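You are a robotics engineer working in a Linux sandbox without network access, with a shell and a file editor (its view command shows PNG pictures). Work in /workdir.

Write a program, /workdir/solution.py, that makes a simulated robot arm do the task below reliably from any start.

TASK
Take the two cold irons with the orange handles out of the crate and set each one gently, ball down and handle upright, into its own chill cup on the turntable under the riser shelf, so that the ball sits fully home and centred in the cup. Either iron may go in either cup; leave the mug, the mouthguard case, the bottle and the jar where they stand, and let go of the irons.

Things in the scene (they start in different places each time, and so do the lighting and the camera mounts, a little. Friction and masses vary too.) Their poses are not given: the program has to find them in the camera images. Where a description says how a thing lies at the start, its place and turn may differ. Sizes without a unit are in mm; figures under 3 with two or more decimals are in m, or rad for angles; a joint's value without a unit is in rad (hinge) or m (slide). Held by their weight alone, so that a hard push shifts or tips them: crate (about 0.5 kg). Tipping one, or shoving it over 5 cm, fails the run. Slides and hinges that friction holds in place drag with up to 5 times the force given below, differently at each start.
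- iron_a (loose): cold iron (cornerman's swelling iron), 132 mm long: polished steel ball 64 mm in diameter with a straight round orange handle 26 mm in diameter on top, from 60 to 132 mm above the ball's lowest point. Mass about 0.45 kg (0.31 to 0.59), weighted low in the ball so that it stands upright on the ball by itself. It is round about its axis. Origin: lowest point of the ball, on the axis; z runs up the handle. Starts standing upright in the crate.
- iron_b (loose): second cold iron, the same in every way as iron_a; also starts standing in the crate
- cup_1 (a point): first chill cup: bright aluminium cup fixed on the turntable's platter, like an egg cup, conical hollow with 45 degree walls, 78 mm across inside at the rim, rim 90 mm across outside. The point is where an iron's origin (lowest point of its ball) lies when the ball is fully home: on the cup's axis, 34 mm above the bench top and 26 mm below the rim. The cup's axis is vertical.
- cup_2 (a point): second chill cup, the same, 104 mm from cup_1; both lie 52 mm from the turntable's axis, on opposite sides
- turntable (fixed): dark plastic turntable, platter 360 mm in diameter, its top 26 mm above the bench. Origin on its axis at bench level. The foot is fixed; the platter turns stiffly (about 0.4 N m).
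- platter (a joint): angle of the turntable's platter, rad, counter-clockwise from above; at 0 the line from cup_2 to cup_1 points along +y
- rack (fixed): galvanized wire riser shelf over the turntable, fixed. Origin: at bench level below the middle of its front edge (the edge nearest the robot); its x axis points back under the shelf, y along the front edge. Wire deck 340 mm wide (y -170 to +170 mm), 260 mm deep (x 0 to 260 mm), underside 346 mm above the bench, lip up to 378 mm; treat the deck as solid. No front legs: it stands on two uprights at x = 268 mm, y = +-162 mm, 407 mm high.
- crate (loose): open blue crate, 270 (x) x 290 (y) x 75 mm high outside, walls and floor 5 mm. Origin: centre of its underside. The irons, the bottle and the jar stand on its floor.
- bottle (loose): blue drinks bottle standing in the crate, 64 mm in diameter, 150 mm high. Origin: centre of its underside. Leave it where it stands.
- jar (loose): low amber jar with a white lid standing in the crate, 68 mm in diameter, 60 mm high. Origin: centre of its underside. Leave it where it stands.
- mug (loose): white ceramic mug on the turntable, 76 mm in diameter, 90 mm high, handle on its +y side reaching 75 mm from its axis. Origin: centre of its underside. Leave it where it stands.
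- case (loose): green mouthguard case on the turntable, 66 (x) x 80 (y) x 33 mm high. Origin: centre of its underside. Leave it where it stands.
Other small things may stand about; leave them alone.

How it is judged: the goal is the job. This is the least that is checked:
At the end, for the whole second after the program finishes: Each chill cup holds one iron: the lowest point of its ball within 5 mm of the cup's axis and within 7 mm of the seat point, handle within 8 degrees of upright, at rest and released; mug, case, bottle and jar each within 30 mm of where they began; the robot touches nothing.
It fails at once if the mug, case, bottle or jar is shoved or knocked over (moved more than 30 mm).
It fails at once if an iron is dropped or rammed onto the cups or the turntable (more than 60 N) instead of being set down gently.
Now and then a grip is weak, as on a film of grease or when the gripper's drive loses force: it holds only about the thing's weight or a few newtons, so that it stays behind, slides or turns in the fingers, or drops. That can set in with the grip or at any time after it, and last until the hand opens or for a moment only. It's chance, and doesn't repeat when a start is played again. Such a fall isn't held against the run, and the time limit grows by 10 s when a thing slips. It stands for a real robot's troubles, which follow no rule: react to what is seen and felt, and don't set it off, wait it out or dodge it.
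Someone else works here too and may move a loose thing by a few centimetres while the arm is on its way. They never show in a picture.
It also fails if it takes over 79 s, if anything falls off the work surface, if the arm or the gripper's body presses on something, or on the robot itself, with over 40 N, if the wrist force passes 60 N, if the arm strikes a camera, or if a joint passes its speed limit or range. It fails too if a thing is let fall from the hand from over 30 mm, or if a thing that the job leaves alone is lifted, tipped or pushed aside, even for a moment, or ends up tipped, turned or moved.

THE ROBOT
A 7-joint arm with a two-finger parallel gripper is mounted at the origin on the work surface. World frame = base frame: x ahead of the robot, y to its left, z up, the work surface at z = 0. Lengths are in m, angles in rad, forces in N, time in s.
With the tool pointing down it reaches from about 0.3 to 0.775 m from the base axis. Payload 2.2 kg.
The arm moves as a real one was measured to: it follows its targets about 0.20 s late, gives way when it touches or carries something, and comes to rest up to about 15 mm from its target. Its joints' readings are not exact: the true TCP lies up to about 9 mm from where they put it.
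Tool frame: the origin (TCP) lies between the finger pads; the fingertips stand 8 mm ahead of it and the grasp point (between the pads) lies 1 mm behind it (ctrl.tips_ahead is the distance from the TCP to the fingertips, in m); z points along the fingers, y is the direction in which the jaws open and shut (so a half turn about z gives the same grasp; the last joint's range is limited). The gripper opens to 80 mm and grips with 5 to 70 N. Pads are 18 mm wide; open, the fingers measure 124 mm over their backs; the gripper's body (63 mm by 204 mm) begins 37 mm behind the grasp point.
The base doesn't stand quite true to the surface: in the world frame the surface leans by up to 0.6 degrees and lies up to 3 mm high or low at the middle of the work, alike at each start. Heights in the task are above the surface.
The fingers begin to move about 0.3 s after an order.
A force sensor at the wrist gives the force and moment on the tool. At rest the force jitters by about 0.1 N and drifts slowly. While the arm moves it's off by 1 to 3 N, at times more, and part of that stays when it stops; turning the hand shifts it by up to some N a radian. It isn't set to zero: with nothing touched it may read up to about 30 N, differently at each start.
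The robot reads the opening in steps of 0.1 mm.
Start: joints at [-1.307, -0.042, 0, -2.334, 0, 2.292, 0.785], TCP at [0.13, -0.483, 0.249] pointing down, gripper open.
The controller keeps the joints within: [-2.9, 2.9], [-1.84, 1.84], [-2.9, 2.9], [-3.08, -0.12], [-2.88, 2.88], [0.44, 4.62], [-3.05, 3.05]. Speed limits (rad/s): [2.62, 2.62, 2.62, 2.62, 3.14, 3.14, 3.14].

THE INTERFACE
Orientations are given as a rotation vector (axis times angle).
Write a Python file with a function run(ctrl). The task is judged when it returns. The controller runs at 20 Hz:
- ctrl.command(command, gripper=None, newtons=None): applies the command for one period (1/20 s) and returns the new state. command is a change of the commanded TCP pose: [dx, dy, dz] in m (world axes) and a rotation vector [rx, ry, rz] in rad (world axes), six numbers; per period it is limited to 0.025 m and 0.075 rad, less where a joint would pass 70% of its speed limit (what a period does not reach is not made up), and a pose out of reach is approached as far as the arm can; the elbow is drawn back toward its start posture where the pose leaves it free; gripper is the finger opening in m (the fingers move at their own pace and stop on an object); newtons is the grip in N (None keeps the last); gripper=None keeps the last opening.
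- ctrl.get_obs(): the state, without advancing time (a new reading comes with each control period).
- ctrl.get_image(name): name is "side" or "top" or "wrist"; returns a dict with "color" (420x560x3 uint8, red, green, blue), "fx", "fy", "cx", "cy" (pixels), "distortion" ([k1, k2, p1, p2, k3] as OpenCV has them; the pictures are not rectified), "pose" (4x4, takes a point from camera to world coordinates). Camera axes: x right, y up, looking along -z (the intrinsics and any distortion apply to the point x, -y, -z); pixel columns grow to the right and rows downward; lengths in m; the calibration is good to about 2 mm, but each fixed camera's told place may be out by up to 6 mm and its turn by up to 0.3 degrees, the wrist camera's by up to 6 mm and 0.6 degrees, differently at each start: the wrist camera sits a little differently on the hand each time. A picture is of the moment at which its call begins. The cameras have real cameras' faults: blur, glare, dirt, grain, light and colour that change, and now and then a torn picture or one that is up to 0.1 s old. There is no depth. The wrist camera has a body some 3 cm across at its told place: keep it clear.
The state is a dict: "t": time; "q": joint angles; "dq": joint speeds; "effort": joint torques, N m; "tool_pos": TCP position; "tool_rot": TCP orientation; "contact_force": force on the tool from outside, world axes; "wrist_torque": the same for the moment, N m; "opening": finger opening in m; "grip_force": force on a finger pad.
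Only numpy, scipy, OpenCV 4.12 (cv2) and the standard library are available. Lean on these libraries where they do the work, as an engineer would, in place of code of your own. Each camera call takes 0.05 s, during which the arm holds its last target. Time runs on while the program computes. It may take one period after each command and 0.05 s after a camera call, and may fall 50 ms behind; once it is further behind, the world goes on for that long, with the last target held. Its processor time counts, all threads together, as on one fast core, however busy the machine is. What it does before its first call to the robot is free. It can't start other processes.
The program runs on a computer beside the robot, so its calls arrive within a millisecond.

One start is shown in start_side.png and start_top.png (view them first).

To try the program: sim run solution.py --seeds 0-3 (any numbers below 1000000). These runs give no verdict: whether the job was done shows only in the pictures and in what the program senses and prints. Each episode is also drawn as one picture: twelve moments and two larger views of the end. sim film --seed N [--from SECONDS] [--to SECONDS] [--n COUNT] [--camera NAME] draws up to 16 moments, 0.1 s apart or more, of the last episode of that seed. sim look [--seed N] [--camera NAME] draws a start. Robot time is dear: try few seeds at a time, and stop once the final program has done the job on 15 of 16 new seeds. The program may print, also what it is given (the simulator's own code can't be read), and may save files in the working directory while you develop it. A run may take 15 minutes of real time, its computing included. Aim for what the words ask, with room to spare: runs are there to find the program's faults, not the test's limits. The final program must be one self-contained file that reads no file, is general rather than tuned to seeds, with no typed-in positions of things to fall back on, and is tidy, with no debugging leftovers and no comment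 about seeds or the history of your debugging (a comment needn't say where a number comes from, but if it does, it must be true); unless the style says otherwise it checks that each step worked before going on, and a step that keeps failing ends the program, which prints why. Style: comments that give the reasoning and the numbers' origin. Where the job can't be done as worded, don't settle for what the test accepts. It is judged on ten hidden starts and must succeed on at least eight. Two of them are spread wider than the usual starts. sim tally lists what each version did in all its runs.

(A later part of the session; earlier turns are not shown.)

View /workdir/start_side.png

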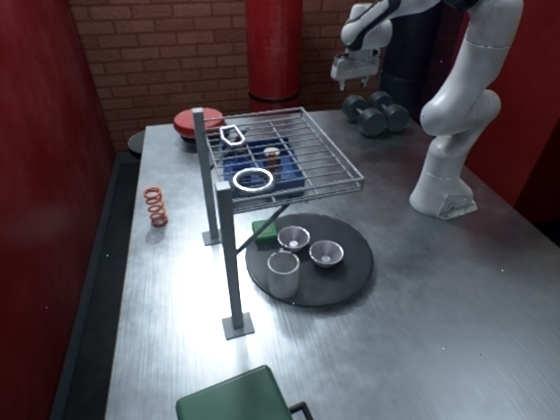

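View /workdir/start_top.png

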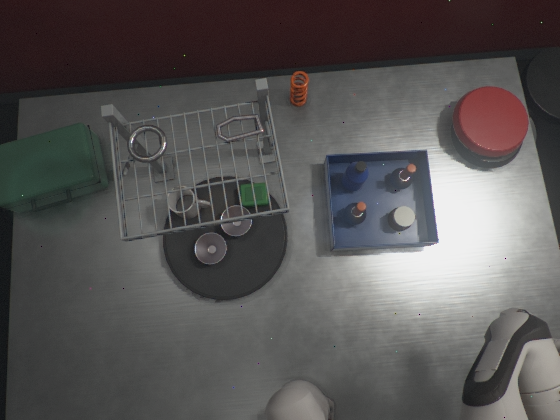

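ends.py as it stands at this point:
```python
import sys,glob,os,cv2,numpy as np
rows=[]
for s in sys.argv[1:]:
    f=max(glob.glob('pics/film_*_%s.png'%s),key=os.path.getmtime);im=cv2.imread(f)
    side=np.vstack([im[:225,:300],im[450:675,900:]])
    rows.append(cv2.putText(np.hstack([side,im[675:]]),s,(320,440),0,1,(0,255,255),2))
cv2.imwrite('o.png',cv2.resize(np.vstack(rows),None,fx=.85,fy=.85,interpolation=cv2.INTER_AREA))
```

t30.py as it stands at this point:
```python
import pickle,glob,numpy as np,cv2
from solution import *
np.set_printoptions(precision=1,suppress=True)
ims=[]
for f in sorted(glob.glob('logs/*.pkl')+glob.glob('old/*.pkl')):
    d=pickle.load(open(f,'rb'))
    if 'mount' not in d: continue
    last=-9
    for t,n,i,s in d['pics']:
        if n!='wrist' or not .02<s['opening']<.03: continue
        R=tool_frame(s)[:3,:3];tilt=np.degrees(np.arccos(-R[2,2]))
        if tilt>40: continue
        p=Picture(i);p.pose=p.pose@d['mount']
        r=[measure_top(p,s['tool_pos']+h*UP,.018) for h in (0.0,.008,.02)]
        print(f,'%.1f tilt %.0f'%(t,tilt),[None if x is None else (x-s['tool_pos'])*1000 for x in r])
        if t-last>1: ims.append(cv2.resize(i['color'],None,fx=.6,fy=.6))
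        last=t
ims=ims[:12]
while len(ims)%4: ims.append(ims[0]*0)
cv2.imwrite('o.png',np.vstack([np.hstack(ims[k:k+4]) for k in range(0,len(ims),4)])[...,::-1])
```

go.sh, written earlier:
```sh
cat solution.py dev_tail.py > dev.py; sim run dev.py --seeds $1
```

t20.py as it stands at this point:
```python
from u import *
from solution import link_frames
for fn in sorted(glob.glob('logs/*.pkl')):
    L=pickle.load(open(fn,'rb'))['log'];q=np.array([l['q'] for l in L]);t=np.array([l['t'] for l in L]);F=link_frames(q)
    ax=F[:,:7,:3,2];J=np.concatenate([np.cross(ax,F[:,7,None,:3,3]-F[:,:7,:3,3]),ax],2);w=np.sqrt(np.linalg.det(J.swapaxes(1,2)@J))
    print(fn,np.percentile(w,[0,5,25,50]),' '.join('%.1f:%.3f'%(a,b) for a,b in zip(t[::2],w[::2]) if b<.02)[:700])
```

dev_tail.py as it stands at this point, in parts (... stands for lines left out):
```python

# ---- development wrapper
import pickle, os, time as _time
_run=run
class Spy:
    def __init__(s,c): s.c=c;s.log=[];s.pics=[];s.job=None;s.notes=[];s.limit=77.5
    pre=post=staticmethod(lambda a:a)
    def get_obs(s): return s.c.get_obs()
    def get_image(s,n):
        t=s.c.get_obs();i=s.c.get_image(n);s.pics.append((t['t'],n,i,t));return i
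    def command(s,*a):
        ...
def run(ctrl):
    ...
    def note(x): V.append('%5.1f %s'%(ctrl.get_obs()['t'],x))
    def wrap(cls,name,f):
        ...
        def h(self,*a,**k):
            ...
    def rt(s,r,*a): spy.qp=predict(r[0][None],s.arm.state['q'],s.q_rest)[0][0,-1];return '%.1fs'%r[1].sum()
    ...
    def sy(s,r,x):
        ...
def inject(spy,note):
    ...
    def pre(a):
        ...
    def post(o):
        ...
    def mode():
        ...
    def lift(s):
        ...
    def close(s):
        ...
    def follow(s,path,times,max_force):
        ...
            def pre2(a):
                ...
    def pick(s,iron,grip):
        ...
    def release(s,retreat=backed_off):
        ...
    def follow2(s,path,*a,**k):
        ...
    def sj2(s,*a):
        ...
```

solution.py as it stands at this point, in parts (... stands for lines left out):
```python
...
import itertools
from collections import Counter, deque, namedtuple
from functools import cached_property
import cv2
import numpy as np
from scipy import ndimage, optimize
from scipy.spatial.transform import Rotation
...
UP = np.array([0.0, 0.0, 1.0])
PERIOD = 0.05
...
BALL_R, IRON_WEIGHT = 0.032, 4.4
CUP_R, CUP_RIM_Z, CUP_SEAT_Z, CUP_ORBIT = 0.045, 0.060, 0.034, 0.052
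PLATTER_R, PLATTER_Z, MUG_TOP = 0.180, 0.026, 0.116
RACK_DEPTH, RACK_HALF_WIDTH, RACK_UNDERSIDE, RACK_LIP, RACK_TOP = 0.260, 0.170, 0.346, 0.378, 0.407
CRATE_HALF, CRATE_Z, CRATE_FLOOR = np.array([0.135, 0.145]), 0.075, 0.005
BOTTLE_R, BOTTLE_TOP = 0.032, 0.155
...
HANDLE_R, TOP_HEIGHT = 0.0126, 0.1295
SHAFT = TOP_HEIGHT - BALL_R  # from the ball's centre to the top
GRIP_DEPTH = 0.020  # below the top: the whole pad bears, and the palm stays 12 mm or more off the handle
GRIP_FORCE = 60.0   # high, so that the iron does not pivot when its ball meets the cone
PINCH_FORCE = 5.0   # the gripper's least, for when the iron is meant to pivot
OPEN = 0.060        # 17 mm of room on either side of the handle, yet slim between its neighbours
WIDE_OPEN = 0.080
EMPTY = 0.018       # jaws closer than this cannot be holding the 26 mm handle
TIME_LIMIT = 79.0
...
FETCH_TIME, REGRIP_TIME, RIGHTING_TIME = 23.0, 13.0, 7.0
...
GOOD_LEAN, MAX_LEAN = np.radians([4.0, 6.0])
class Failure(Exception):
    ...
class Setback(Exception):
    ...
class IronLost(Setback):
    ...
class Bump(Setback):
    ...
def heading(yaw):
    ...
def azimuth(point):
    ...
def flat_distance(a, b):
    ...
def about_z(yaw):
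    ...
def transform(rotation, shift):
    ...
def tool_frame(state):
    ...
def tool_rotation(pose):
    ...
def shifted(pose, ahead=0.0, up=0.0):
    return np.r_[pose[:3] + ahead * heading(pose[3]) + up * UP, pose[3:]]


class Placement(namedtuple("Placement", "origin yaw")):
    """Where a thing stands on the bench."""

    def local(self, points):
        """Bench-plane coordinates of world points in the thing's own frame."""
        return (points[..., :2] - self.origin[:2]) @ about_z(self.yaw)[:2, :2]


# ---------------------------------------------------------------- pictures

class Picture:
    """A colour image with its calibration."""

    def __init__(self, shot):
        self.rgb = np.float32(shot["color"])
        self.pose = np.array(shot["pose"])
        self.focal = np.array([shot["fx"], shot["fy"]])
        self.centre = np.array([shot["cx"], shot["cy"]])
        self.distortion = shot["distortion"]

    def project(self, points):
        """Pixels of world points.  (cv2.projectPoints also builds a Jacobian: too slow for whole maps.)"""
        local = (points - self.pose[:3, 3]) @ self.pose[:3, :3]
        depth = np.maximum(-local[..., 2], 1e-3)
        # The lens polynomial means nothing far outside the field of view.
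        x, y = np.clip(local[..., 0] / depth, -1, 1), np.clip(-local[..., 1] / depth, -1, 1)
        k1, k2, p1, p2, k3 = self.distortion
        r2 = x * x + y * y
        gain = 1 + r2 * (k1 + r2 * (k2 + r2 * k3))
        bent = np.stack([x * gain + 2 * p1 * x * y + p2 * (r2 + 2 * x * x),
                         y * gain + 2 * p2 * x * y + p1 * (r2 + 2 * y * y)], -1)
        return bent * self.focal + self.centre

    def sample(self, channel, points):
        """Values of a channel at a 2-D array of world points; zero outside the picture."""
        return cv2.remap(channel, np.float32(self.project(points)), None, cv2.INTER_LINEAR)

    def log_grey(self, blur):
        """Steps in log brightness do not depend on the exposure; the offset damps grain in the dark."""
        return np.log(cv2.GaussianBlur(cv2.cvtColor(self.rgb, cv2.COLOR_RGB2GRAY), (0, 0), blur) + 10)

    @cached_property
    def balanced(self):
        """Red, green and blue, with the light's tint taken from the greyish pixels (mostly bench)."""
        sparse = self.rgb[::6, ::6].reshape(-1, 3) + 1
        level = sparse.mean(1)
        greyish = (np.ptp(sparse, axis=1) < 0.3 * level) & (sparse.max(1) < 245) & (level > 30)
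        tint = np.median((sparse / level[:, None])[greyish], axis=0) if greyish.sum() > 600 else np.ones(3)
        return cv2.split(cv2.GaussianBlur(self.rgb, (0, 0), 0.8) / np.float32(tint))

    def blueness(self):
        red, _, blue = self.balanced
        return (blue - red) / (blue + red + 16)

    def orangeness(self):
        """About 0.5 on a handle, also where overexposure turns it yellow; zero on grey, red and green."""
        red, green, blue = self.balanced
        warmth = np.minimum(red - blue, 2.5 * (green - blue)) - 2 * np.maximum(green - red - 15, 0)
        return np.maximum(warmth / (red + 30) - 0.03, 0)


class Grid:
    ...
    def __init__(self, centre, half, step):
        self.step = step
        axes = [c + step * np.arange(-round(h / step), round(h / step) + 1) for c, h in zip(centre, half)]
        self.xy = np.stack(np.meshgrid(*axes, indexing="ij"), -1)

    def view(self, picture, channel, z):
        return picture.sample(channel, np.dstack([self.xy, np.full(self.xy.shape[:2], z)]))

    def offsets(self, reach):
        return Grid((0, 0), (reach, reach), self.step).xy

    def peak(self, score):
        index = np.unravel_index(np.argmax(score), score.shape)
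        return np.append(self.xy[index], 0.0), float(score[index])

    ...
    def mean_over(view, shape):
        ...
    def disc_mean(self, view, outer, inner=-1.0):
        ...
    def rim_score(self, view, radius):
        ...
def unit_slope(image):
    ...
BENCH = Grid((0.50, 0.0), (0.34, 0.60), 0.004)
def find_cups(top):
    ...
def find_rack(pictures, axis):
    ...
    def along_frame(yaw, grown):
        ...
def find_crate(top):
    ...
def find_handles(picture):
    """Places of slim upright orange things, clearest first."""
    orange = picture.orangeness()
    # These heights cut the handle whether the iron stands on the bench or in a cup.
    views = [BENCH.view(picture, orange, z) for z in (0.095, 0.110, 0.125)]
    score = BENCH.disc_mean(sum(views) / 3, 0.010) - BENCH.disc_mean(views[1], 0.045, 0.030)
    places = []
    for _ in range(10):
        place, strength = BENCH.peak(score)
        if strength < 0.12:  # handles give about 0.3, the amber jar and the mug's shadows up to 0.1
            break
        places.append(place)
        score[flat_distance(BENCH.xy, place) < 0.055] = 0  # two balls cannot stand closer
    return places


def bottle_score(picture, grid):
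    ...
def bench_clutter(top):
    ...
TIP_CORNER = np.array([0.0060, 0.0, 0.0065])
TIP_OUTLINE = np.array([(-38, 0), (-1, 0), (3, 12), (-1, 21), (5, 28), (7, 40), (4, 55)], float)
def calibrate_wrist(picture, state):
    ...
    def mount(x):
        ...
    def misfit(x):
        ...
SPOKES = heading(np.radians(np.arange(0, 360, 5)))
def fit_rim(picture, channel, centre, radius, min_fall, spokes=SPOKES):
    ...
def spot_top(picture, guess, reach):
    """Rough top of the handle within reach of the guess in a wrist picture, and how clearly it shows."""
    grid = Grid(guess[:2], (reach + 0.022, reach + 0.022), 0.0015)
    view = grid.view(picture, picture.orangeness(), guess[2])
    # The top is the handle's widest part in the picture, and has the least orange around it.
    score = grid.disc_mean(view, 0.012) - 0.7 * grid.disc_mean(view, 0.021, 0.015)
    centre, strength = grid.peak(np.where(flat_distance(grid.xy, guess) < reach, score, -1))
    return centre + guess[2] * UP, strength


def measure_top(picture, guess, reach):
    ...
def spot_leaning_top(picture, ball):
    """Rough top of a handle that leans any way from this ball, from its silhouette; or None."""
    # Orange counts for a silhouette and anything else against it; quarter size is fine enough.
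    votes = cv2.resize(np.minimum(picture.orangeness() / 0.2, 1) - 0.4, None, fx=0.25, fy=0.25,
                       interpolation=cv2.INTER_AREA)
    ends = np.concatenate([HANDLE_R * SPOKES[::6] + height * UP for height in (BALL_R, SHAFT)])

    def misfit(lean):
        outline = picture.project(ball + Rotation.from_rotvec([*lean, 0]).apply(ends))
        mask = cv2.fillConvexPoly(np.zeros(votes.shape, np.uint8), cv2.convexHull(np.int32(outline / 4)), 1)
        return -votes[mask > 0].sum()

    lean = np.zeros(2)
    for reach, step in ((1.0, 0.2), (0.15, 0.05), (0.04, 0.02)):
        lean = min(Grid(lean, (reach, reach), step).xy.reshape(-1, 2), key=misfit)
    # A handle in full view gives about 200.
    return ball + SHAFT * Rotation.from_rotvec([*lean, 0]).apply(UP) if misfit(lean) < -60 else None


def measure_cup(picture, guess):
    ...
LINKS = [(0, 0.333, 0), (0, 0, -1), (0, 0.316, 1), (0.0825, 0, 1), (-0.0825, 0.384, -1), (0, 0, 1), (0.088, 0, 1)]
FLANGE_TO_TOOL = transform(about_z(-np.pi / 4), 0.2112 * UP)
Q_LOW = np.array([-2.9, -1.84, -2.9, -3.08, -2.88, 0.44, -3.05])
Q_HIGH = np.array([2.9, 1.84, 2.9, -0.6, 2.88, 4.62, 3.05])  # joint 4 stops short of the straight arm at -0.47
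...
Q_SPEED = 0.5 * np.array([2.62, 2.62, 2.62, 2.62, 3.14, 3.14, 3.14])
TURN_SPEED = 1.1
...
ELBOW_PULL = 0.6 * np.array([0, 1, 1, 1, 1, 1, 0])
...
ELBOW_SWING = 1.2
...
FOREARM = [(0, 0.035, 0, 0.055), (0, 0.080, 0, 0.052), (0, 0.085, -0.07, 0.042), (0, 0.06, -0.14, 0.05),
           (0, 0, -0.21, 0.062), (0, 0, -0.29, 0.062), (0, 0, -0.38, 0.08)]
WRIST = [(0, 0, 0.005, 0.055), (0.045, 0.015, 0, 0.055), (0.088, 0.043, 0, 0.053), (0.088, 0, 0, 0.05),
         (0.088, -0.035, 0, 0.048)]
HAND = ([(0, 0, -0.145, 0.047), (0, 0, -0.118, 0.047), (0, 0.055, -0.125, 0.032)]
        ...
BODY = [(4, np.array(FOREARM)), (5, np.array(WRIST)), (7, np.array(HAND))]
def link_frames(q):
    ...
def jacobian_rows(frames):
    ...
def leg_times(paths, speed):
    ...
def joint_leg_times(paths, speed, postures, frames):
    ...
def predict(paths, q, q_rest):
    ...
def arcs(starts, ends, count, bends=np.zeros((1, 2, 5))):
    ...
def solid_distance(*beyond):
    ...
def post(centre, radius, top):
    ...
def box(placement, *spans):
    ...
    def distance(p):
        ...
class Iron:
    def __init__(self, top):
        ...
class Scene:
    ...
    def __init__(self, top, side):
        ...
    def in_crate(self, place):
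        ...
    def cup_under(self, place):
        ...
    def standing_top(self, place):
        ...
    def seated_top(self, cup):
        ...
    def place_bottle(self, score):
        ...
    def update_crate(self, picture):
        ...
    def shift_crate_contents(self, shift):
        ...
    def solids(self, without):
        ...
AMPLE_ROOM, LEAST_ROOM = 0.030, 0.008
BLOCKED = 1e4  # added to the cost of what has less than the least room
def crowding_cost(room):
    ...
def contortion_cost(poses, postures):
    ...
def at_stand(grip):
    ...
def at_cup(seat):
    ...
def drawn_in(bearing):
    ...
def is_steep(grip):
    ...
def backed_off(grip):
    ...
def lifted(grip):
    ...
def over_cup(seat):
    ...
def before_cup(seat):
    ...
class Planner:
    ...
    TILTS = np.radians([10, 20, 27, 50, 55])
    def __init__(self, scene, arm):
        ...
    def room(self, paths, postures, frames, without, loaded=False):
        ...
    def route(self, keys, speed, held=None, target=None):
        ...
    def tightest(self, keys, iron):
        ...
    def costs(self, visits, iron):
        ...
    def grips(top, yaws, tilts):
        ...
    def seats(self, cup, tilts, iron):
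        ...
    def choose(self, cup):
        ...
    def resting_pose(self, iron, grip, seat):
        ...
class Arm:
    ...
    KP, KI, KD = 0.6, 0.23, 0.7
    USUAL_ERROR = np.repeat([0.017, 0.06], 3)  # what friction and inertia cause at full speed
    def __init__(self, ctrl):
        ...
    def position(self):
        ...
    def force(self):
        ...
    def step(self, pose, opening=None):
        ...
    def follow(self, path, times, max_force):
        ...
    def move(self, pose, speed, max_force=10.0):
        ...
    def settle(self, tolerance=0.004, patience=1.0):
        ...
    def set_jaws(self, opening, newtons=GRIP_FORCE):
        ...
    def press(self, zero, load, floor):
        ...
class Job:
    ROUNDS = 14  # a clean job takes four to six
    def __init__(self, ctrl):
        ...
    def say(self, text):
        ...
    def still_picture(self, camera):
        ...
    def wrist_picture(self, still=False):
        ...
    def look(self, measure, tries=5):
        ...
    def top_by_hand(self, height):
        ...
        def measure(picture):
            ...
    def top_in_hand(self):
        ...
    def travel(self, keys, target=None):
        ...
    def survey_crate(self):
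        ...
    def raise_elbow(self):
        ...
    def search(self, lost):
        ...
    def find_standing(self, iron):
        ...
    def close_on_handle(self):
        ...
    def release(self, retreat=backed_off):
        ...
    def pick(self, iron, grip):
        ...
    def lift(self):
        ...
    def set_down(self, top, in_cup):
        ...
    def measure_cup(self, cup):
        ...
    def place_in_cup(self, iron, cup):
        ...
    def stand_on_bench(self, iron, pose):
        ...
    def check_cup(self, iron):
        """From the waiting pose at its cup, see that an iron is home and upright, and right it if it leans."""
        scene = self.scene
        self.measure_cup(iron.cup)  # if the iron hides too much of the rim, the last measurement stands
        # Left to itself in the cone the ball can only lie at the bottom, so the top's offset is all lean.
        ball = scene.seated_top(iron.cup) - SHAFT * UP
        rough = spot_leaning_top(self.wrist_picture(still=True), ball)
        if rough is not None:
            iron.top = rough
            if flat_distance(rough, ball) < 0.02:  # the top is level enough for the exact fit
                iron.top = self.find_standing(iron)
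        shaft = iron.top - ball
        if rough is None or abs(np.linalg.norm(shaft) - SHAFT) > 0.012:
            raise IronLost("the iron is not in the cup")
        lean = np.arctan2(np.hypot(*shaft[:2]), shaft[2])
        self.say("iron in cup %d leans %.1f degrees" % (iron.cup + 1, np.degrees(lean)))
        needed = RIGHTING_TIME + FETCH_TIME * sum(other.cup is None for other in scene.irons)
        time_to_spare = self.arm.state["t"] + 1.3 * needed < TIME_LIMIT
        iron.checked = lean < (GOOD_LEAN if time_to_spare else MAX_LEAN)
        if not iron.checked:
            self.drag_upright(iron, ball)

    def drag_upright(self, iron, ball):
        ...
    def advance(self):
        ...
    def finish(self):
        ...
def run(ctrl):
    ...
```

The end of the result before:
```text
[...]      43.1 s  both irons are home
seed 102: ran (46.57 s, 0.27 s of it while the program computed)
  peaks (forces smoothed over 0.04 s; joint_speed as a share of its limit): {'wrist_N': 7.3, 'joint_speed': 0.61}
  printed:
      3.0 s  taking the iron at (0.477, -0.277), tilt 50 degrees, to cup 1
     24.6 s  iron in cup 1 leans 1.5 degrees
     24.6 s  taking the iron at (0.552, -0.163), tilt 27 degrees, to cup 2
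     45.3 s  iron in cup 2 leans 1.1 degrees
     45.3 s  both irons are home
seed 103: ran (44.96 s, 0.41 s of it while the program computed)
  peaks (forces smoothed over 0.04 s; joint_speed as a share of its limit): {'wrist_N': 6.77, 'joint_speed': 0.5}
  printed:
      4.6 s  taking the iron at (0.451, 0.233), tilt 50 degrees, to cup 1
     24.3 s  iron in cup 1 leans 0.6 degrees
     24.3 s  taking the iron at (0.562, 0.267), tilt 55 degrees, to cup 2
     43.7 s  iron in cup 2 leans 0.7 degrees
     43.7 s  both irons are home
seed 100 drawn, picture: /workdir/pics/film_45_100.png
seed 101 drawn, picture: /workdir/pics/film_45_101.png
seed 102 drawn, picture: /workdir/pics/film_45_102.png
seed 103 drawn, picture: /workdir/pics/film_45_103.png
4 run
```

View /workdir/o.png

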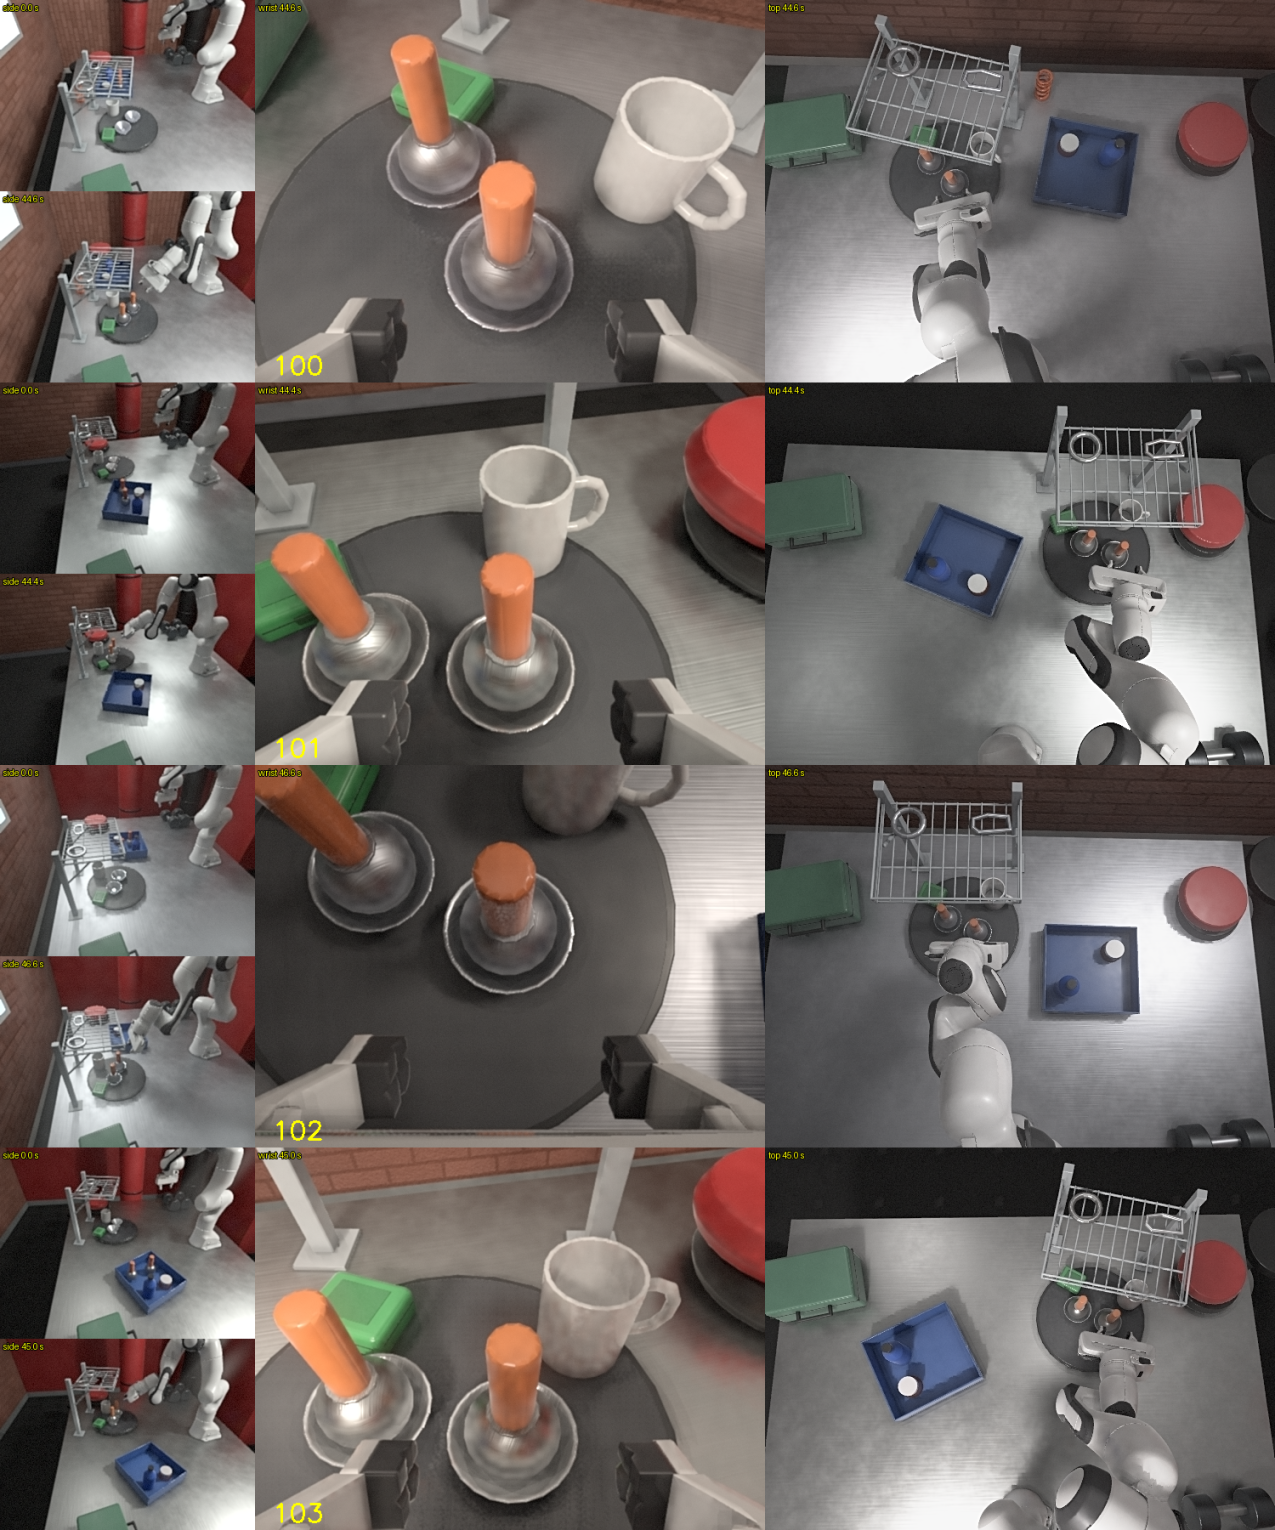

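```bash
cd /workdir && sim run solution.py --seeds 104-107; python3 ends.py 104 105 106 107
```

View /workdir/o.png

```text
seed 104: ran (60.78 s, 0.43 s of it while the program computed)
  peaks (forces smoothed over 0.04 s; joint_speed as a share of its limit): {'wrist_N': 6.42, 'joint_speed': 0.64}
  printed:
      3.5 s  taking the iron at (0.489, -0.177), tilt 50 degrees, to cup 1
     21.2 s  iron in cup 1 leans 1.2 degrees
     21.3 s  taking the iron at (0.571, -0.279), tilt 10 degrees, to the bench
     38.4 s  taking the iron at (0.400, -0.452), tilt 50 degrees, to cup 2
     59.5 s  iron in cup 2 leans 0.8 degrees
     59.5 s  both irons are home
seed 105: ran (73.5 s, 0.35 s of it while the program computed)
  peaks (forces smoothed over 0.04 s; joint_speed as a share of its limit): {'wrist_N': 8.37, 'joint_speed': 0.57}
  printed:
      3.0 s  taking the iron at (0.471, -0.130), tilt 50 degrees, to cup 1
     26.0 s  iron in cup 1 leans 1.4 degrees
     26.1 s  taking the iron at (0.542, -0.200), tilt 50 degrees, to cup 2
     48.1 s  the iron is not where it was expected
     54.4 s  the iron is not in the cup
     60.4 s  the iron is not in the cup
     66.1 s  the iron is not in the cup
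     72.2 s  the iron is not in the cup
    stopped: cannot get past this: the iron is not in the cup
seed 106: ran (59.11 s, 0.31 s of it while the program computed)
  peaks (forces smoothed over 0.04 s; joint_speed as a share of its limit): {'wrist_N': 8.22, 'joint_speed': 0.61}
  printed:
      4.2 s  taking the iron at (0.448, 0.276), tilt 55 degrees, to cup 1
     24.1 s  iron in cup 1 leans 1.1 degrees
     24.1 s  taking the iron at (0.538, 0.300), tilt 55 degrees, to cup 2
     35.4 s  the grip is weak
     35.4 s  taking the iron at (0.536, 0.300), tilt 27 degrees, to cup 2
     57.8 s  iron in cup 2 leans 0.8 degrees
     57.8 s  both irons are home
seed 107: ran (55.13 s, 0.68 s of it while the program computed)
  peaks (forces smoothed over 0.04 s; joint_speed as a share of its limit): {'wrist_N': 6.32, 'joint_speed': 0.53}
  printed:
      3.7 s  taking the iron at (0.481, -0.305), tilt 50 degrees, to cup 1
     13.4 s  the grip is weak
     13.5 s  taking the iron at (0.481, -0.295), tilt 50 degrees, to cup 1
     32.4 s  iron in cup 1 leans 0.6 degrees
     32.4 s  taking the iron at (0.580, -0.308), tilt 50 degrees, to cup 2
     53.8 s  iron in cup 2 leans 0.7 degrees
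     53.8 s  both irons are home
seed 104 drawn, picture: /workdir/pics/film_49_104.png
seed 105 drawn, picture: /workdir/pics/film_49_105.png
seed 106 drawn, picture: /workdir/pics/film_49_106.png
seed 107 drawn, picture: /workdir/pics/film_49_107.png
4 run
```

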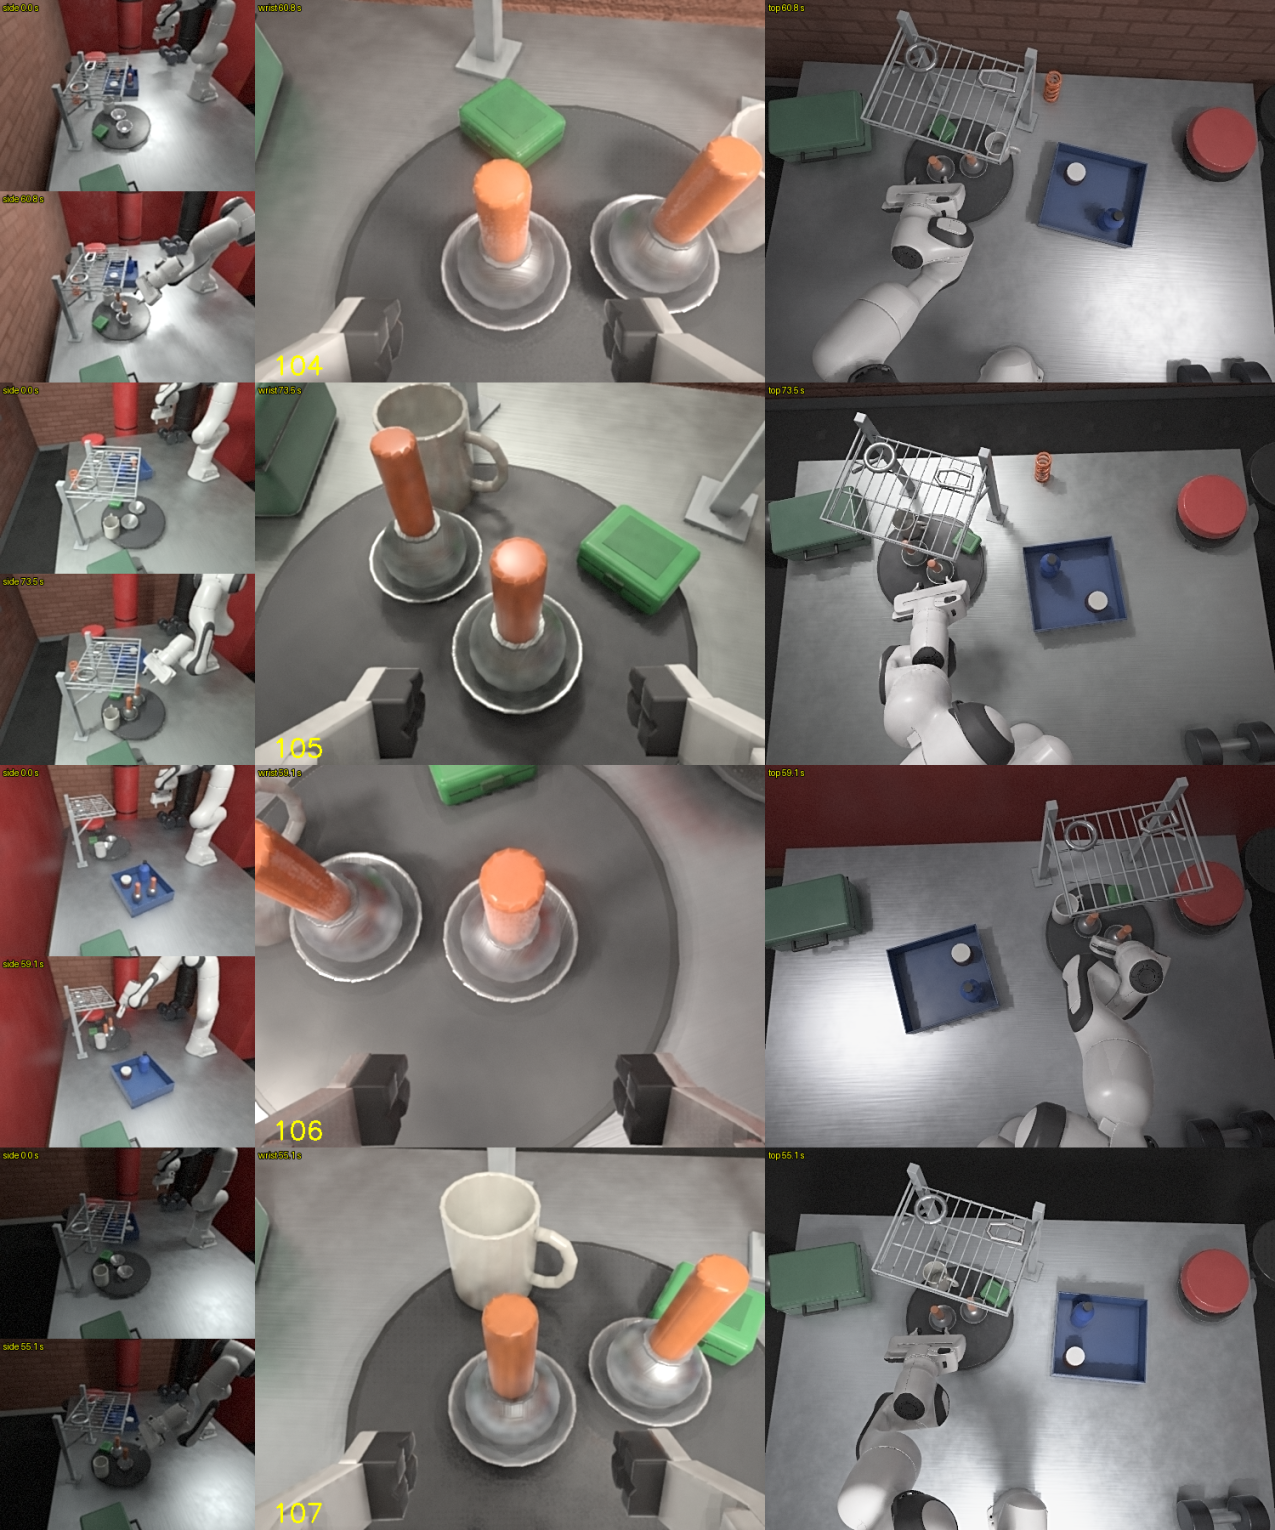

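```bash
cd /workdir && mv logs/* old; sed -i 's/s.limit=77.5/s.limit=56/' dev_tail.py; sh go.sh 105; sed -i 's/s.limit=56/s.limit=77.5/' dev_tail.py; cat logs/*.txt | cut -c1-150 | grep -v "route\|travel\|pre-jaws"
cat > t33.py <<'E'
import pickle,glob,numpy as np,cv2
from solution import *
np.set_printoptions(precision=1,suppress=True)
d=pickle.load(open(glob.glob('logs/*.pkl')[0],'rb'))
ims=[];last=-9
for t,n,i,s in d['pics']:
    if n=='wrist' and t>5 and t-last>1:
        p=Picture(i);r,g,b=p.balanced
        c=(slice(130,400),slice(170,390))
        ims.append(cv2.putText(np.vstack([i['color'][c],np.dstack([np.uint8(np.clip(x[c],0,255)) for x in [p.orangeness()*400]*3]),np.dstack([np.uint8(np.clip((r-b)[c]*1.5+30,0,255))]*3)]),'%.1f'%t,(5,20),0,.7,(255,255,0),2))
    last=t
cv2.imwrite('o.png',np.hstack(ims[-8:])[...,::-1])
E
python3 t33.py
```

View /workdir/o.png

```text
seed 105: ran (57.56 s, 0.41 s of it while the program computed)
  peaks (forces smoothed over 0.04 s; joint_speed as a share of its limit): {'wrist_N': 7.98, 'joint_speed': 0.57}
  printed:
      3.0 s  taking the iron at (0.471, -0.130), tilt 50 degrees, to cup 1
     25.4 s  iron in cup 1 leans 1.7 degrees
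     25.5 s  taking the iron at (0.542, -0.200), tilt 50 degrees, to cup 2
     47.4 s  the iron is not where it was expected
     53.1 s  the iron is not in the cup
    stopped: DEV time
    log 306614 trim 16 35 tight ['31', '22', '28', '28']
seed 105 drawn, picture: /workdir/pics/film_50_105.png
1 run
  0.7 bottle [560. -88.   0.] irons ['[ 500.  -160.   134.5]', '[ 500.  -160.   134.5]'] cups ['[616. 349.  60.]', '[552. 267.  60.]']
  3.0 survey_crate bottle [ 566. -103.    0.] irons ['[ 541.  -210.   134.5]', '[ 471.  -129.5  134.5]']
  3.0 say taking the iron at (0.471, -0.130), tilt 50 degrees, to cup 1
  5.9 find_standing [ 472.1 -119.8  136.9] vs [ 471.  -129.5  134.5]
  5.9 tightest 31
  7.6 top_by_hand [-4.8  1.8 18.9]
  8.4 top_by_hand [-0.5  0.1 21.5]
  9.2 set_jaws 25.1 60N
  9.2 top_by_hand [-0.6 -0.2 20.6]
 10.5 top_by_hand [-0.6 -0.4 20.5]
 14.1 tightest 22
 14.2 measure_cup True[618.6 337.7  63.1]
 14.3 top_by_hand [-0.7  0.7 21.2]
 16.1 top_by_hand [-0.7  0.2 19.9]
 20.2 press F [1.33 0.49 8.54] pos [613.  338.5 147. ] rot [-0.14  0.    0.2 ]
 22.8 press F [2.49 1.56 3.46] pos [613.  338.1 147.4] rot [-0.27 -0.18  0.35]
 23.4 set_jaws 58.5 0N
 25.2 measure_cup True[618.  338.7  63.7]
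 25.4 find_standing [617.8 335.9 166.7] vs [616.  335.8 167.1]
 25.4 say iron in cup 1 leans 1.7 degrees
 25.5 say taking the iron at (0.542, -0.200), tilt 50 degrees, to cup 2
 29.1 find_standing [ 535.7 -196.   134.2] vs [ 542.1 -200.3  134.5]
 29.1 tightest 28
 31.2 top_by_hand [-0.5 -2.  22.1]
 32.0 set_jaws 25.1 60N
 32.1 top_by_hand [-0.7 -0.  21.3]
 33.4 top_by_hand [-0.4  0.2 21.2]
 37.0 tightest 28
 37.1 measure_cup True[556.1 261.8  62. ]
 37.2 top_by_hand [-1.4 -1.7 16.5]
 38.8 top_by_hand [-2.  -1.  16.5]
 41.7 press F [ 0.05 -0.19  7.88] pos [552.  261.9 149.6] rot [-0.21  0.57  0.01]
 43.4 press F [-0.54 -0.08  5.28] pos [553.4 262.3 149.7] rot [ 0.09 -0.25 -0.  ]
 44.1 set_jaws 58.5 0N
 45.9 measure_cup True[554.1 263.4  61.6]
 47.4 say the iron is not where it was expected
 52.8 measure_cup True[555.3 262.6  62.1]
 53.1 find_standing [550.4 262.2 140.1] vs [555.3 262.6 165.6]
 53.1 say the iron is not in the cup
```

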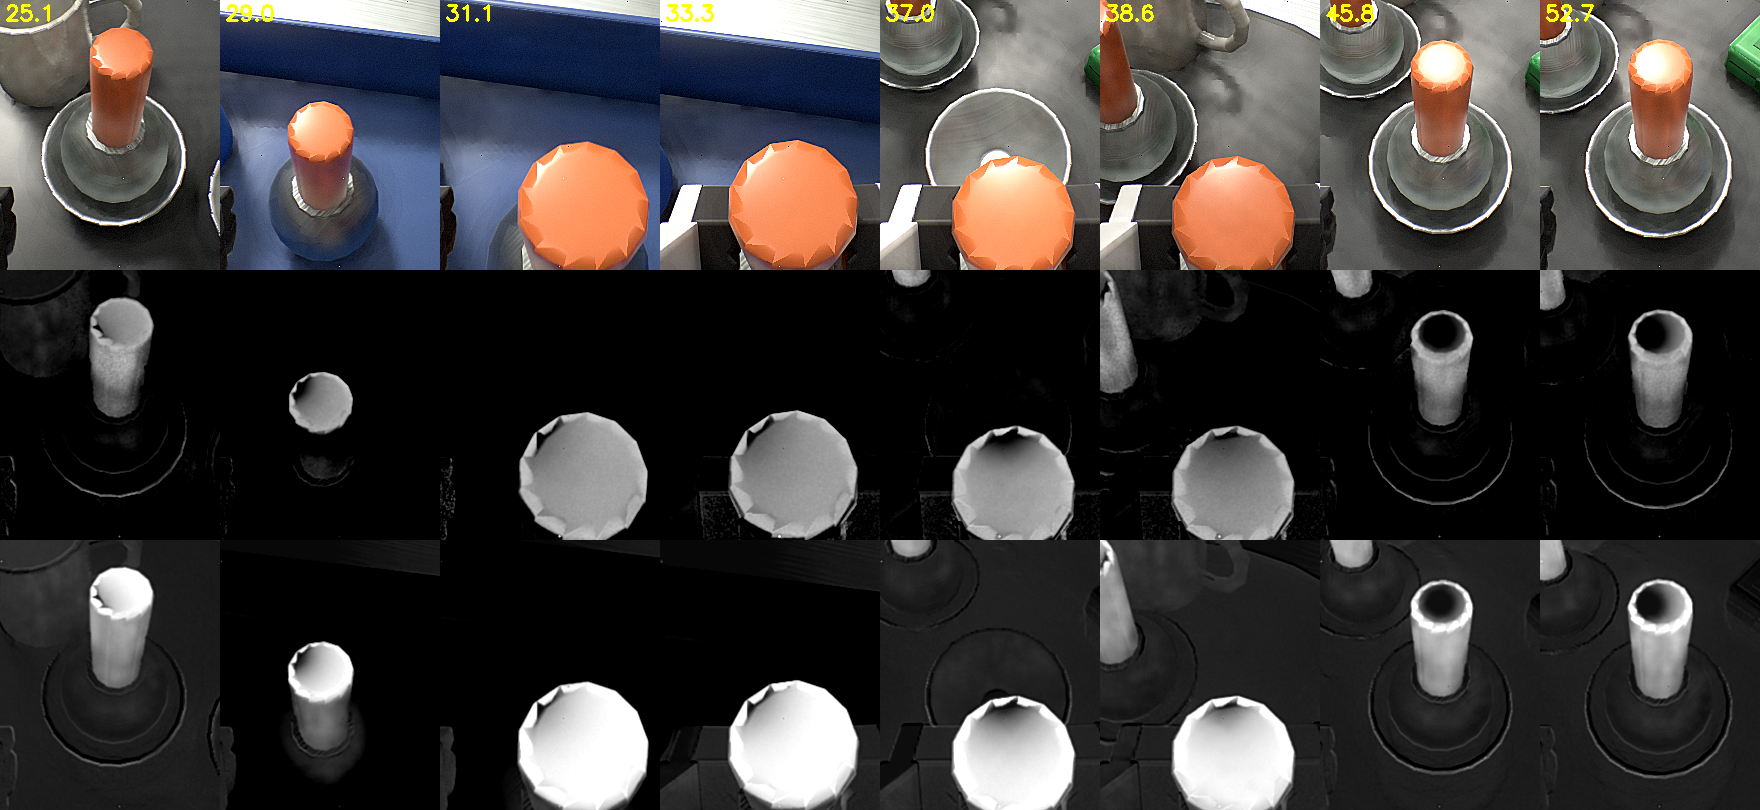

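```bash
cd /workdir && cp solution.py v14.py && python3 - <<'E'
s=open('solution.py').read()
def rep(a,b):
    global s
    assert s.count(a)==1,a
    s=s.replace(a,b)
rep('''    def offsets(self, reach):
''','''    def handle_view(self, picture, z):
        """Orangeness, with holes as wide as a handle filled: a lamp's reflection can whiten its flat top."""
        disc = np.uint8(np.linalg.norm(self.offsets(HANDLE_R), axis=-1) <= HANDLE_R)
        return cv2.morphologyEx(self.view(picture, picture.orangeness, z), cv2.MORPH_CLOSE, disc)

    def offsets(self, reach):
''')
rep("    def orangeness(self):","    @cached_property\n    def orangeness(self):")
rep("    orange = picture.orangeness()\n","")
rep("BENCH.view(picture, orange, z)","BENCH.handle_view(picture, z)")
rep("grid.view(picture, picture.orangeness(), guess[2])","grid.handle_view(picture, guess[2])")
rep("picture.orangeness() / 0.2","picture.orangeness / 0.2")
rep('''        if rough is not None:
            iron.top = rough
            if flat_distance(rough, ball) < 0.02:  # the top is level enough for the exact fit
                iron.top = self.find_standing(iron)
        shaft = iron.top - ball
        if rough is None or abs(np.linalg.norm(shaft) - SHAFT) > 0.012:
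            raise IronLost("the iron is not in the cup")
''','''        if rough is None:
            raise IronLost("the iron is not in the cup")
        iron.top = rough
        if flat_distance(rough, ball) < 0.02:  # the top is level enough for the exact fit
            exact = self.look(lambda picture: measure_top(picture, rough, 0.01))
            if exact is not None and np.linalg.norm(exact - rough) < 0.01:
                iron.top = exact
        shaft = iron.top - ball
''')
open('solution.py','w').write(s)
E
cat > t34.py <<'E'
import pickle,glob,numpy as np,cv2
import solution as N, v14 as O
np.set_printoptions(precision=1,suppress=True,linewidth=200)
UP=N.UP
def P(M,i,d,n):
    p=M.Picture(i)
    if n=='wrist': p.pose=p.pose@d['mount']
    return p
def glare(i,p,tops,r=.0105):
    im=np.float32(i['color']);m=np.zeros(im.shape[:2],np.uint8)
    for t in tops: cv2.fillConvexPoly(m,np.int32(p.project(t+.002*UP+r*N.SPOKES)*16),255,shift=4)
    a=cv2.GaussianBlur(m/255.,(0,0),1)[...,None];return dict(i,color=np.uint8(im*(1-a)+255*a))
f2=lambda x:'None' if x is None else str(x*1000)
for f in sorted(glob.glob('old/*.pkl')+glob.glob('logs/*.pkl')):
    d=pickle.load(open(f,'rb'))
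    if 'mount' not in d: continue
    crate=N.Placement(*d['crate']);out=[f]
    for k in (4,7,10):
        t,n,i,s=d['pics'][k]
        out.append('%s %d/%d'%(n,len(O.find_handles(P(O,i,d,n))),len(N.find_handles(P(N,i,d,n)))))
    p=P(N,i,d,n);pl=[q for q in N.find_handles(p) if N.flat_distance(q,crate.origin)<.19][:2]
    tops=[N.spot_top(p,q+.1345*UP,.025)[0] for q in pl];old=[O.spot_top(P(O,i,d,n),q+.1345*UP,.025)[0] for q in pl]
    out.append('spot diff %s'%(np.linalg.norm(np.array(tops)-old,axis=1)*1000))
    g=glare(i,p,tops,.0095)
    for M in (O,N):
        pg=P(M,g,d,n);pl=[q for q in M.find_handles(pg) if N.flat_distance(q,crate.origin)<.19][:2]
        out.append('glare %s'%np.array([min(np.linalg.norm(M.spot_top(pg,q+.1345*UP,.025)[0]-t) for t in tops)*1000 for q in pl]))
    print(*out)
    # close looks
    diffs=[];ge=[];last=-9
    for t,n,i,s in d['pics'][12:]:
        if n=='wrist' and t-last>.5:
            po,pn=P(O,i,d,n),P(N,i,d,n)
            for guess,reach in ((s['tool_pos']+.015*UP,.018),(s['tool_pos']+N.tool_frame(s)[:3,2]*.08,.05)):
                a,b=O.measure_top(po,guess,reach),N.measure_top(pn,guess,reach)
                if (a is None)!=(b is None) or (a is not None and np.linalg.norm(a-b)>.001): diffs.append('%.1f %s %s %s'%(t,reach,f2(a),f2(b)))
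                if b is not None:
                    c=N.measure_top(P(N,glare(i,pn,[b],.0095),d,n),guess,reach);ge.append(99 if c is None else np.linalg.norm(c-b)*1000);break
        last=t
    print('    glare err',np.array(ge));[print('    ',x) for x in diffs]
E
python3 t34.py
```

```text
logs/306614.pkl top 3/3 side 1/1 wrist 2/2 spot diff [0.  1.5] glare [] glare [1.1 2.1]
    glare err [ 0.1  0.   0.   0.   0.   0.   0.  99.   0.   0.   0.   0.   0.   0.   0.2 99. ]
     25.1 0.018 None [555.5 360.8 226.4]
     45.8 0.05 None [555.2 263.7 164. ]
     52.7 0.018 None [490.8 253.2 230.4]
old/285474.pkl top 3/3 side 2/2 wrist 3/3 spot diff [0. 0.] glare [1.4 1.8] glare [1.4 0. ]
    glare err [ 0.2  0.   0.   0.   0.   0.   0.2 14.1  0.   0.   0.   0.   0.   0.1]
     23.5 0.05 [ 546.6 -143.6  164.9] [ 549.  -143.3  162.9]
     25.9 0.018 None [635.4 192.1 173.6]
     43.4 0.05 [ 565.5 -243.2  162.7] [ 567.3 -242.3  160.8]
old/296271.pkl top 3/3 side 0/0 wrist 2/2 spot diff [0. 0.] glare [0.7] glare [1. 0.]
    glare err [0.1 0.  0.  0.  0.  0.  0.4 0. ]
     6.2 0.018 None [ 472.4 -196.4  156.4]
old/296948.pkl top 3/3 side 2/2 wrist 2/2 spot diff [0. 0.] glare [] glare [1.8 0. ]
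    glare err [ 0.   0.   0.   0.   0.   0.   0.5  0.5 99.   0.   0.1  0.   0.   0.1  0.2]
old/300558.pkl top 3/3 side 2/2 wrist 2/2 spot diff [0. 0.] glare [12.2] glare [0. 1.]
    glare err [0.4 0.  0.  0.  0.  0.1 0.9 0.  0.1 0.2 0.  0.  0.  0.  0.  0.  1. ]
     58.4 0.018 [486.3 271.2 217.3] None
old/301243.pkl top 2/2 side 4/4 wrist 2/2 spot diff [0. 0.] glare [12.4] glare [1. 1.]
    glare err [ 0.2  0.   0.   0.   0.   0.  99.   0.1  0. ]
     21.4 0.018 None [576.7 268.9 241. ]
old/304429.pkl top 3/3 side 3/3 wrist 2/2 spot diff [0.  1.5] glare [11.9] glare [1.8 1. ]
    glare err [0.1 0.  0.  0.  0.  0.  0.  1.5 0.  0.1 0.  0.  0.  0.1 0.1]
     28.9 0.018 [563.   58.8 163.4] None
old/308926.pkl top 2/2 side 1/1 wrist 2/2 spot diff [0.  1.5] glare [12.2] glare [1.  1.4]
    glare err [ 0.2  0.   0.   0.   0.   0.  99.   0.1  0.2  0.   0.   0.   0.1  0.1 99. ]
     27.2 0.018 None [ 515.6 -290.   224.7]
old/311939.pkl top 3/3 side 0/0 wrist 2/3 spot diff [0.  1.5] glare [13.2] glare [1.6 1.6]
    glare err [0.1 0.  0.  0.  0.  0.1 0.5 0.  0.2 0.  0.  0.  0.  0.  2.9]
old/315342.pkl top 3/3 side 3/3 wrist 2/2 spot diff [0. 0.] glare [] glare [1.4 1.1]
    glare err [0.4 0.  0.  0.  0.  0.  0.2 0.3 0.  0.  0.  0.  0.  1.3]
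old/317287.pkl top 2/2 side 3/3 wrist 3/4 spot diff [0. 0.] glare [17.] glare [2.5 1.5]
    glare err [ 0.1  0.   0.1  0.   0.   0.1  0.  99.   0.1  0.   0.   0.   0.   0.   0.   1.6]
     22.8 0.018 None [599.3 121.  219.2]
old/324672.pkl top 2/2 side 2/2 wrist 2/2 spot diff [0. 0.] glare [15.6] glare [2.7 1. ]
    glare err [0.  0.8 0.  0.  0.3 0.  0.  1.2 0.  0.  0.  0.2 0.  0.  0.4]
old/327311.pkl top 2/2 side 3/3 wrist 2/2 spot diff [0. 0.] glare [1.1] glare [1.5 1. ]
    glare err [ 0.   0.   0.   0.   0.   0.   0.  99.   0.   0.   0.   0.   0.   0.   0.   1.3]
     26.6 0.018 None [ 590.3 -184.6  227.2]
old/329830.pkl top 2/2 side 2/2 wrist 2/2 spot diff [0. 0.] glare [] glare [1.1 1.8]
    glare err [ 0.4  0.   0.1  0.   0.2  0.   0.2  0.1  0.1  0.   0.   0.   0.   0.  99.   0.1  0.   0.   0.1  0.2  0.1 99. ]
     47.2 0.018 None [ 529.6 -256.8  224.4]
```

```bash
cd /workdir && python3 t30.py | cut -c1-150 | awk 'NR%2'; cat > t35.py <<'E'
import pickle,glob,numpy as np,cv2
from solution import *
np.set_printoptions(precision=2,suppress=True,linewidth=200)
for f in sorted(glob.glob('old/*.pkl')+glob.glob('logs/*.pkl')):
    d=pickle.load(open(f,'rb'))
    if 'mount' not in d: continue
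    crate=Placement(*d['crate']);o=[]
    for k in (4,10):
        t,n,i,s=d['pics'][k];p=Picture(i)
        if n=='wrist': p.pose=p.pose@d['mount']
        views=[BENCH.handle_view(p,z) for z in (.095,.11,.125)]
        sc=BENCH.disc_mean(sum(views)/3,.01)-BENCH.disc_mean(views[1],.045,.03)
        o.append(n)
        for _ in range(4):
            pl,st=BENCH.peak(sc);sc[flat_distance(BENCH.xy,pl)<.055]=0;o.append('%.2f%s'%(st,'c' if flat_distance(pl,crate.origin)<.19 else ' '))
    print(f,*o)
E
python3 t35.py
```

```text
old/296271.pkl 37.9 tilt 20 [None, None, None]
old/296948.pkl 38.2 tilt 27 [array([-1.1, -0.2, 20.3]), array([-1.1, -0.2, 20.2]), array([-1.2, -0.3, 20.2])]
old/296948.pkl 39.6 tilt 27 [array([-0.8, -0. , 20.7]), array([-0.9, -0.1, 20.6]), array([-0.9, -0.1, 20.5])]
old/296948.pkl 43.3 tilt 27 [array([-0.4,  0.5, 20.6]), array([-0.3,  0.4, 20.6]), array([-0.4,  0.5, 20.6])]
old/296948.pkl 43.4 tilt 27 [array([-0.3,  0.4, 20.8]), array([-0.3,  0.5, 20.8]), array([-0.3,  0.5, 20.8])]
old/296948.pkl 45.0 tilt 27 [array([-0.5,  0.5, 20.6]), array([-0.5,  0.5, 20.6]), array([-0.5,  0.5, 20.6])]
old/301243.pkl 32.6 tilt 20 [None, None, None]
old/304429.pkl 33.0 tilt 27 [array([ 1.1,  0.6, 21.4]), array([ 1. ,  0.6, 21.4]), array([ 0.9,  0.5, 21. ])]
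old/304429.pkl 34.1 tilt 27 [array([ 1.1,  0.4, 19.1]), array([ 1. ,  0.4, 18.9]), array([ 1. ,  0.4, 18.9])]
old/304429.pkl 38.3 tilt 27 [array([ 1.2, -0.7, 19.1]), array([ 1.3, -0.7, 19.3]), array([ 1.1, -0.7, 18.8])]
old/304429.pkl 38.4 tilt 27 [array([ 1.2, -0.8, 19.3]), array([ 1.2, -0.8, 19.3]), array([ 1.1, -0.7, 19.1])]
old/304429.pkl 40.0 tilt 27 [array([ 1. , -0.6, 19.8]), array([ 1. , -0.6, 19.8]), array([ 1. , -0.6, 19.8])]
old/324672.pkl 39.8 tilt 27 [array([0.2, 0.2, 2.6]), array([0.1, 0.1, 2.6]), array([0.2, 0.2, 2.7])]
old/324672.pkl 41.0 tilt 26 [array([0.2, 0.1, 2.5]), array([0.2, 0.1, 2.5]), array([0.1, 0.1, 2.4])]
old/324672.pkl 46.0 tilt 27 [array([ 0.7, -0.2,  2.5]), array([ 0.7, -0.2,  2.4]), array([ 0.4, -0.1,  2. ])]
old/324672.pkl 46.1 tilt 27 [array([ 0.6, -0.3,  2.4]), array([ 0.7, -0.3,  2.5]), array([ 0.6, -0.2,  2.4])]
old/324672.pkl 47.6 tilt 27 [array([ 0.7, -0.2,  3.3]), array([ 0.6, -0.2,  3.3]), array([ 0.5, -0.2,  2.9])]
logs/306614.pkl top 0.27c 0.25c 0.20  0.02c wrist 0.39c 0.37c 0.08  0.06 
old/285474.pkl top 0.28c 0.27c 0.20  0.04  wrist 0.46c 0.43c 0.16c 0.11 
old/296271.pkl top 0.49  0.37c 0.36c 0.10  wrist 0.50c 0.48c 0.10c 0.07 
old/296948.pkl top 0.44  0.37c 0.36c 0.05  wrist 0.46c 0.43c 0.07  0.06c
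old/300558.pkl top 0.39c 0.38c 0.38  0.07c wrist 0.52c 0.51c 0.09  0.07c
old/301243.pkl top 0.38c 0.37  0.09c 0.08  wrist 0.44c 0.37c 0.05  0.03 
old/304429.pkl top 0.42  0.33c 0.32c 0.05  wrist 0.48c 0.44c 0.06  0.06 
old/308926.pkl top 0.33c 0.32c 0.06  0.02  wrist 0.48c 0.44c 0.09c 0.07 
old/311939.pkl top 0.31  0.24c 0.24c 0.01c wrist 0.43c 0.42c 0.13  0.05 
old/315342.pkl top 0.35c 0.35c 0.34  0.07  wrist 0.41c 0.40c 0.07  0.05c
old/317287.pkl top 0.32c 0.28c 0.11  0.06  wrist 0.48c 0.46c 0.15  0.15 
old/324672.pkl top 0.21c 0.18c 0.04  0.03  wrist 0.45c 0.44c 0.04  0.04 
old/327311.pkl top 0.31c 0.23c 0.09c 0.05  wrist 0.54c 0.51c 0.08  0.07 
old/329830.pkl top 0.33c 0.31c 0.06  0.04  wrist 0.48c 0.42c 0.06  0.05
```

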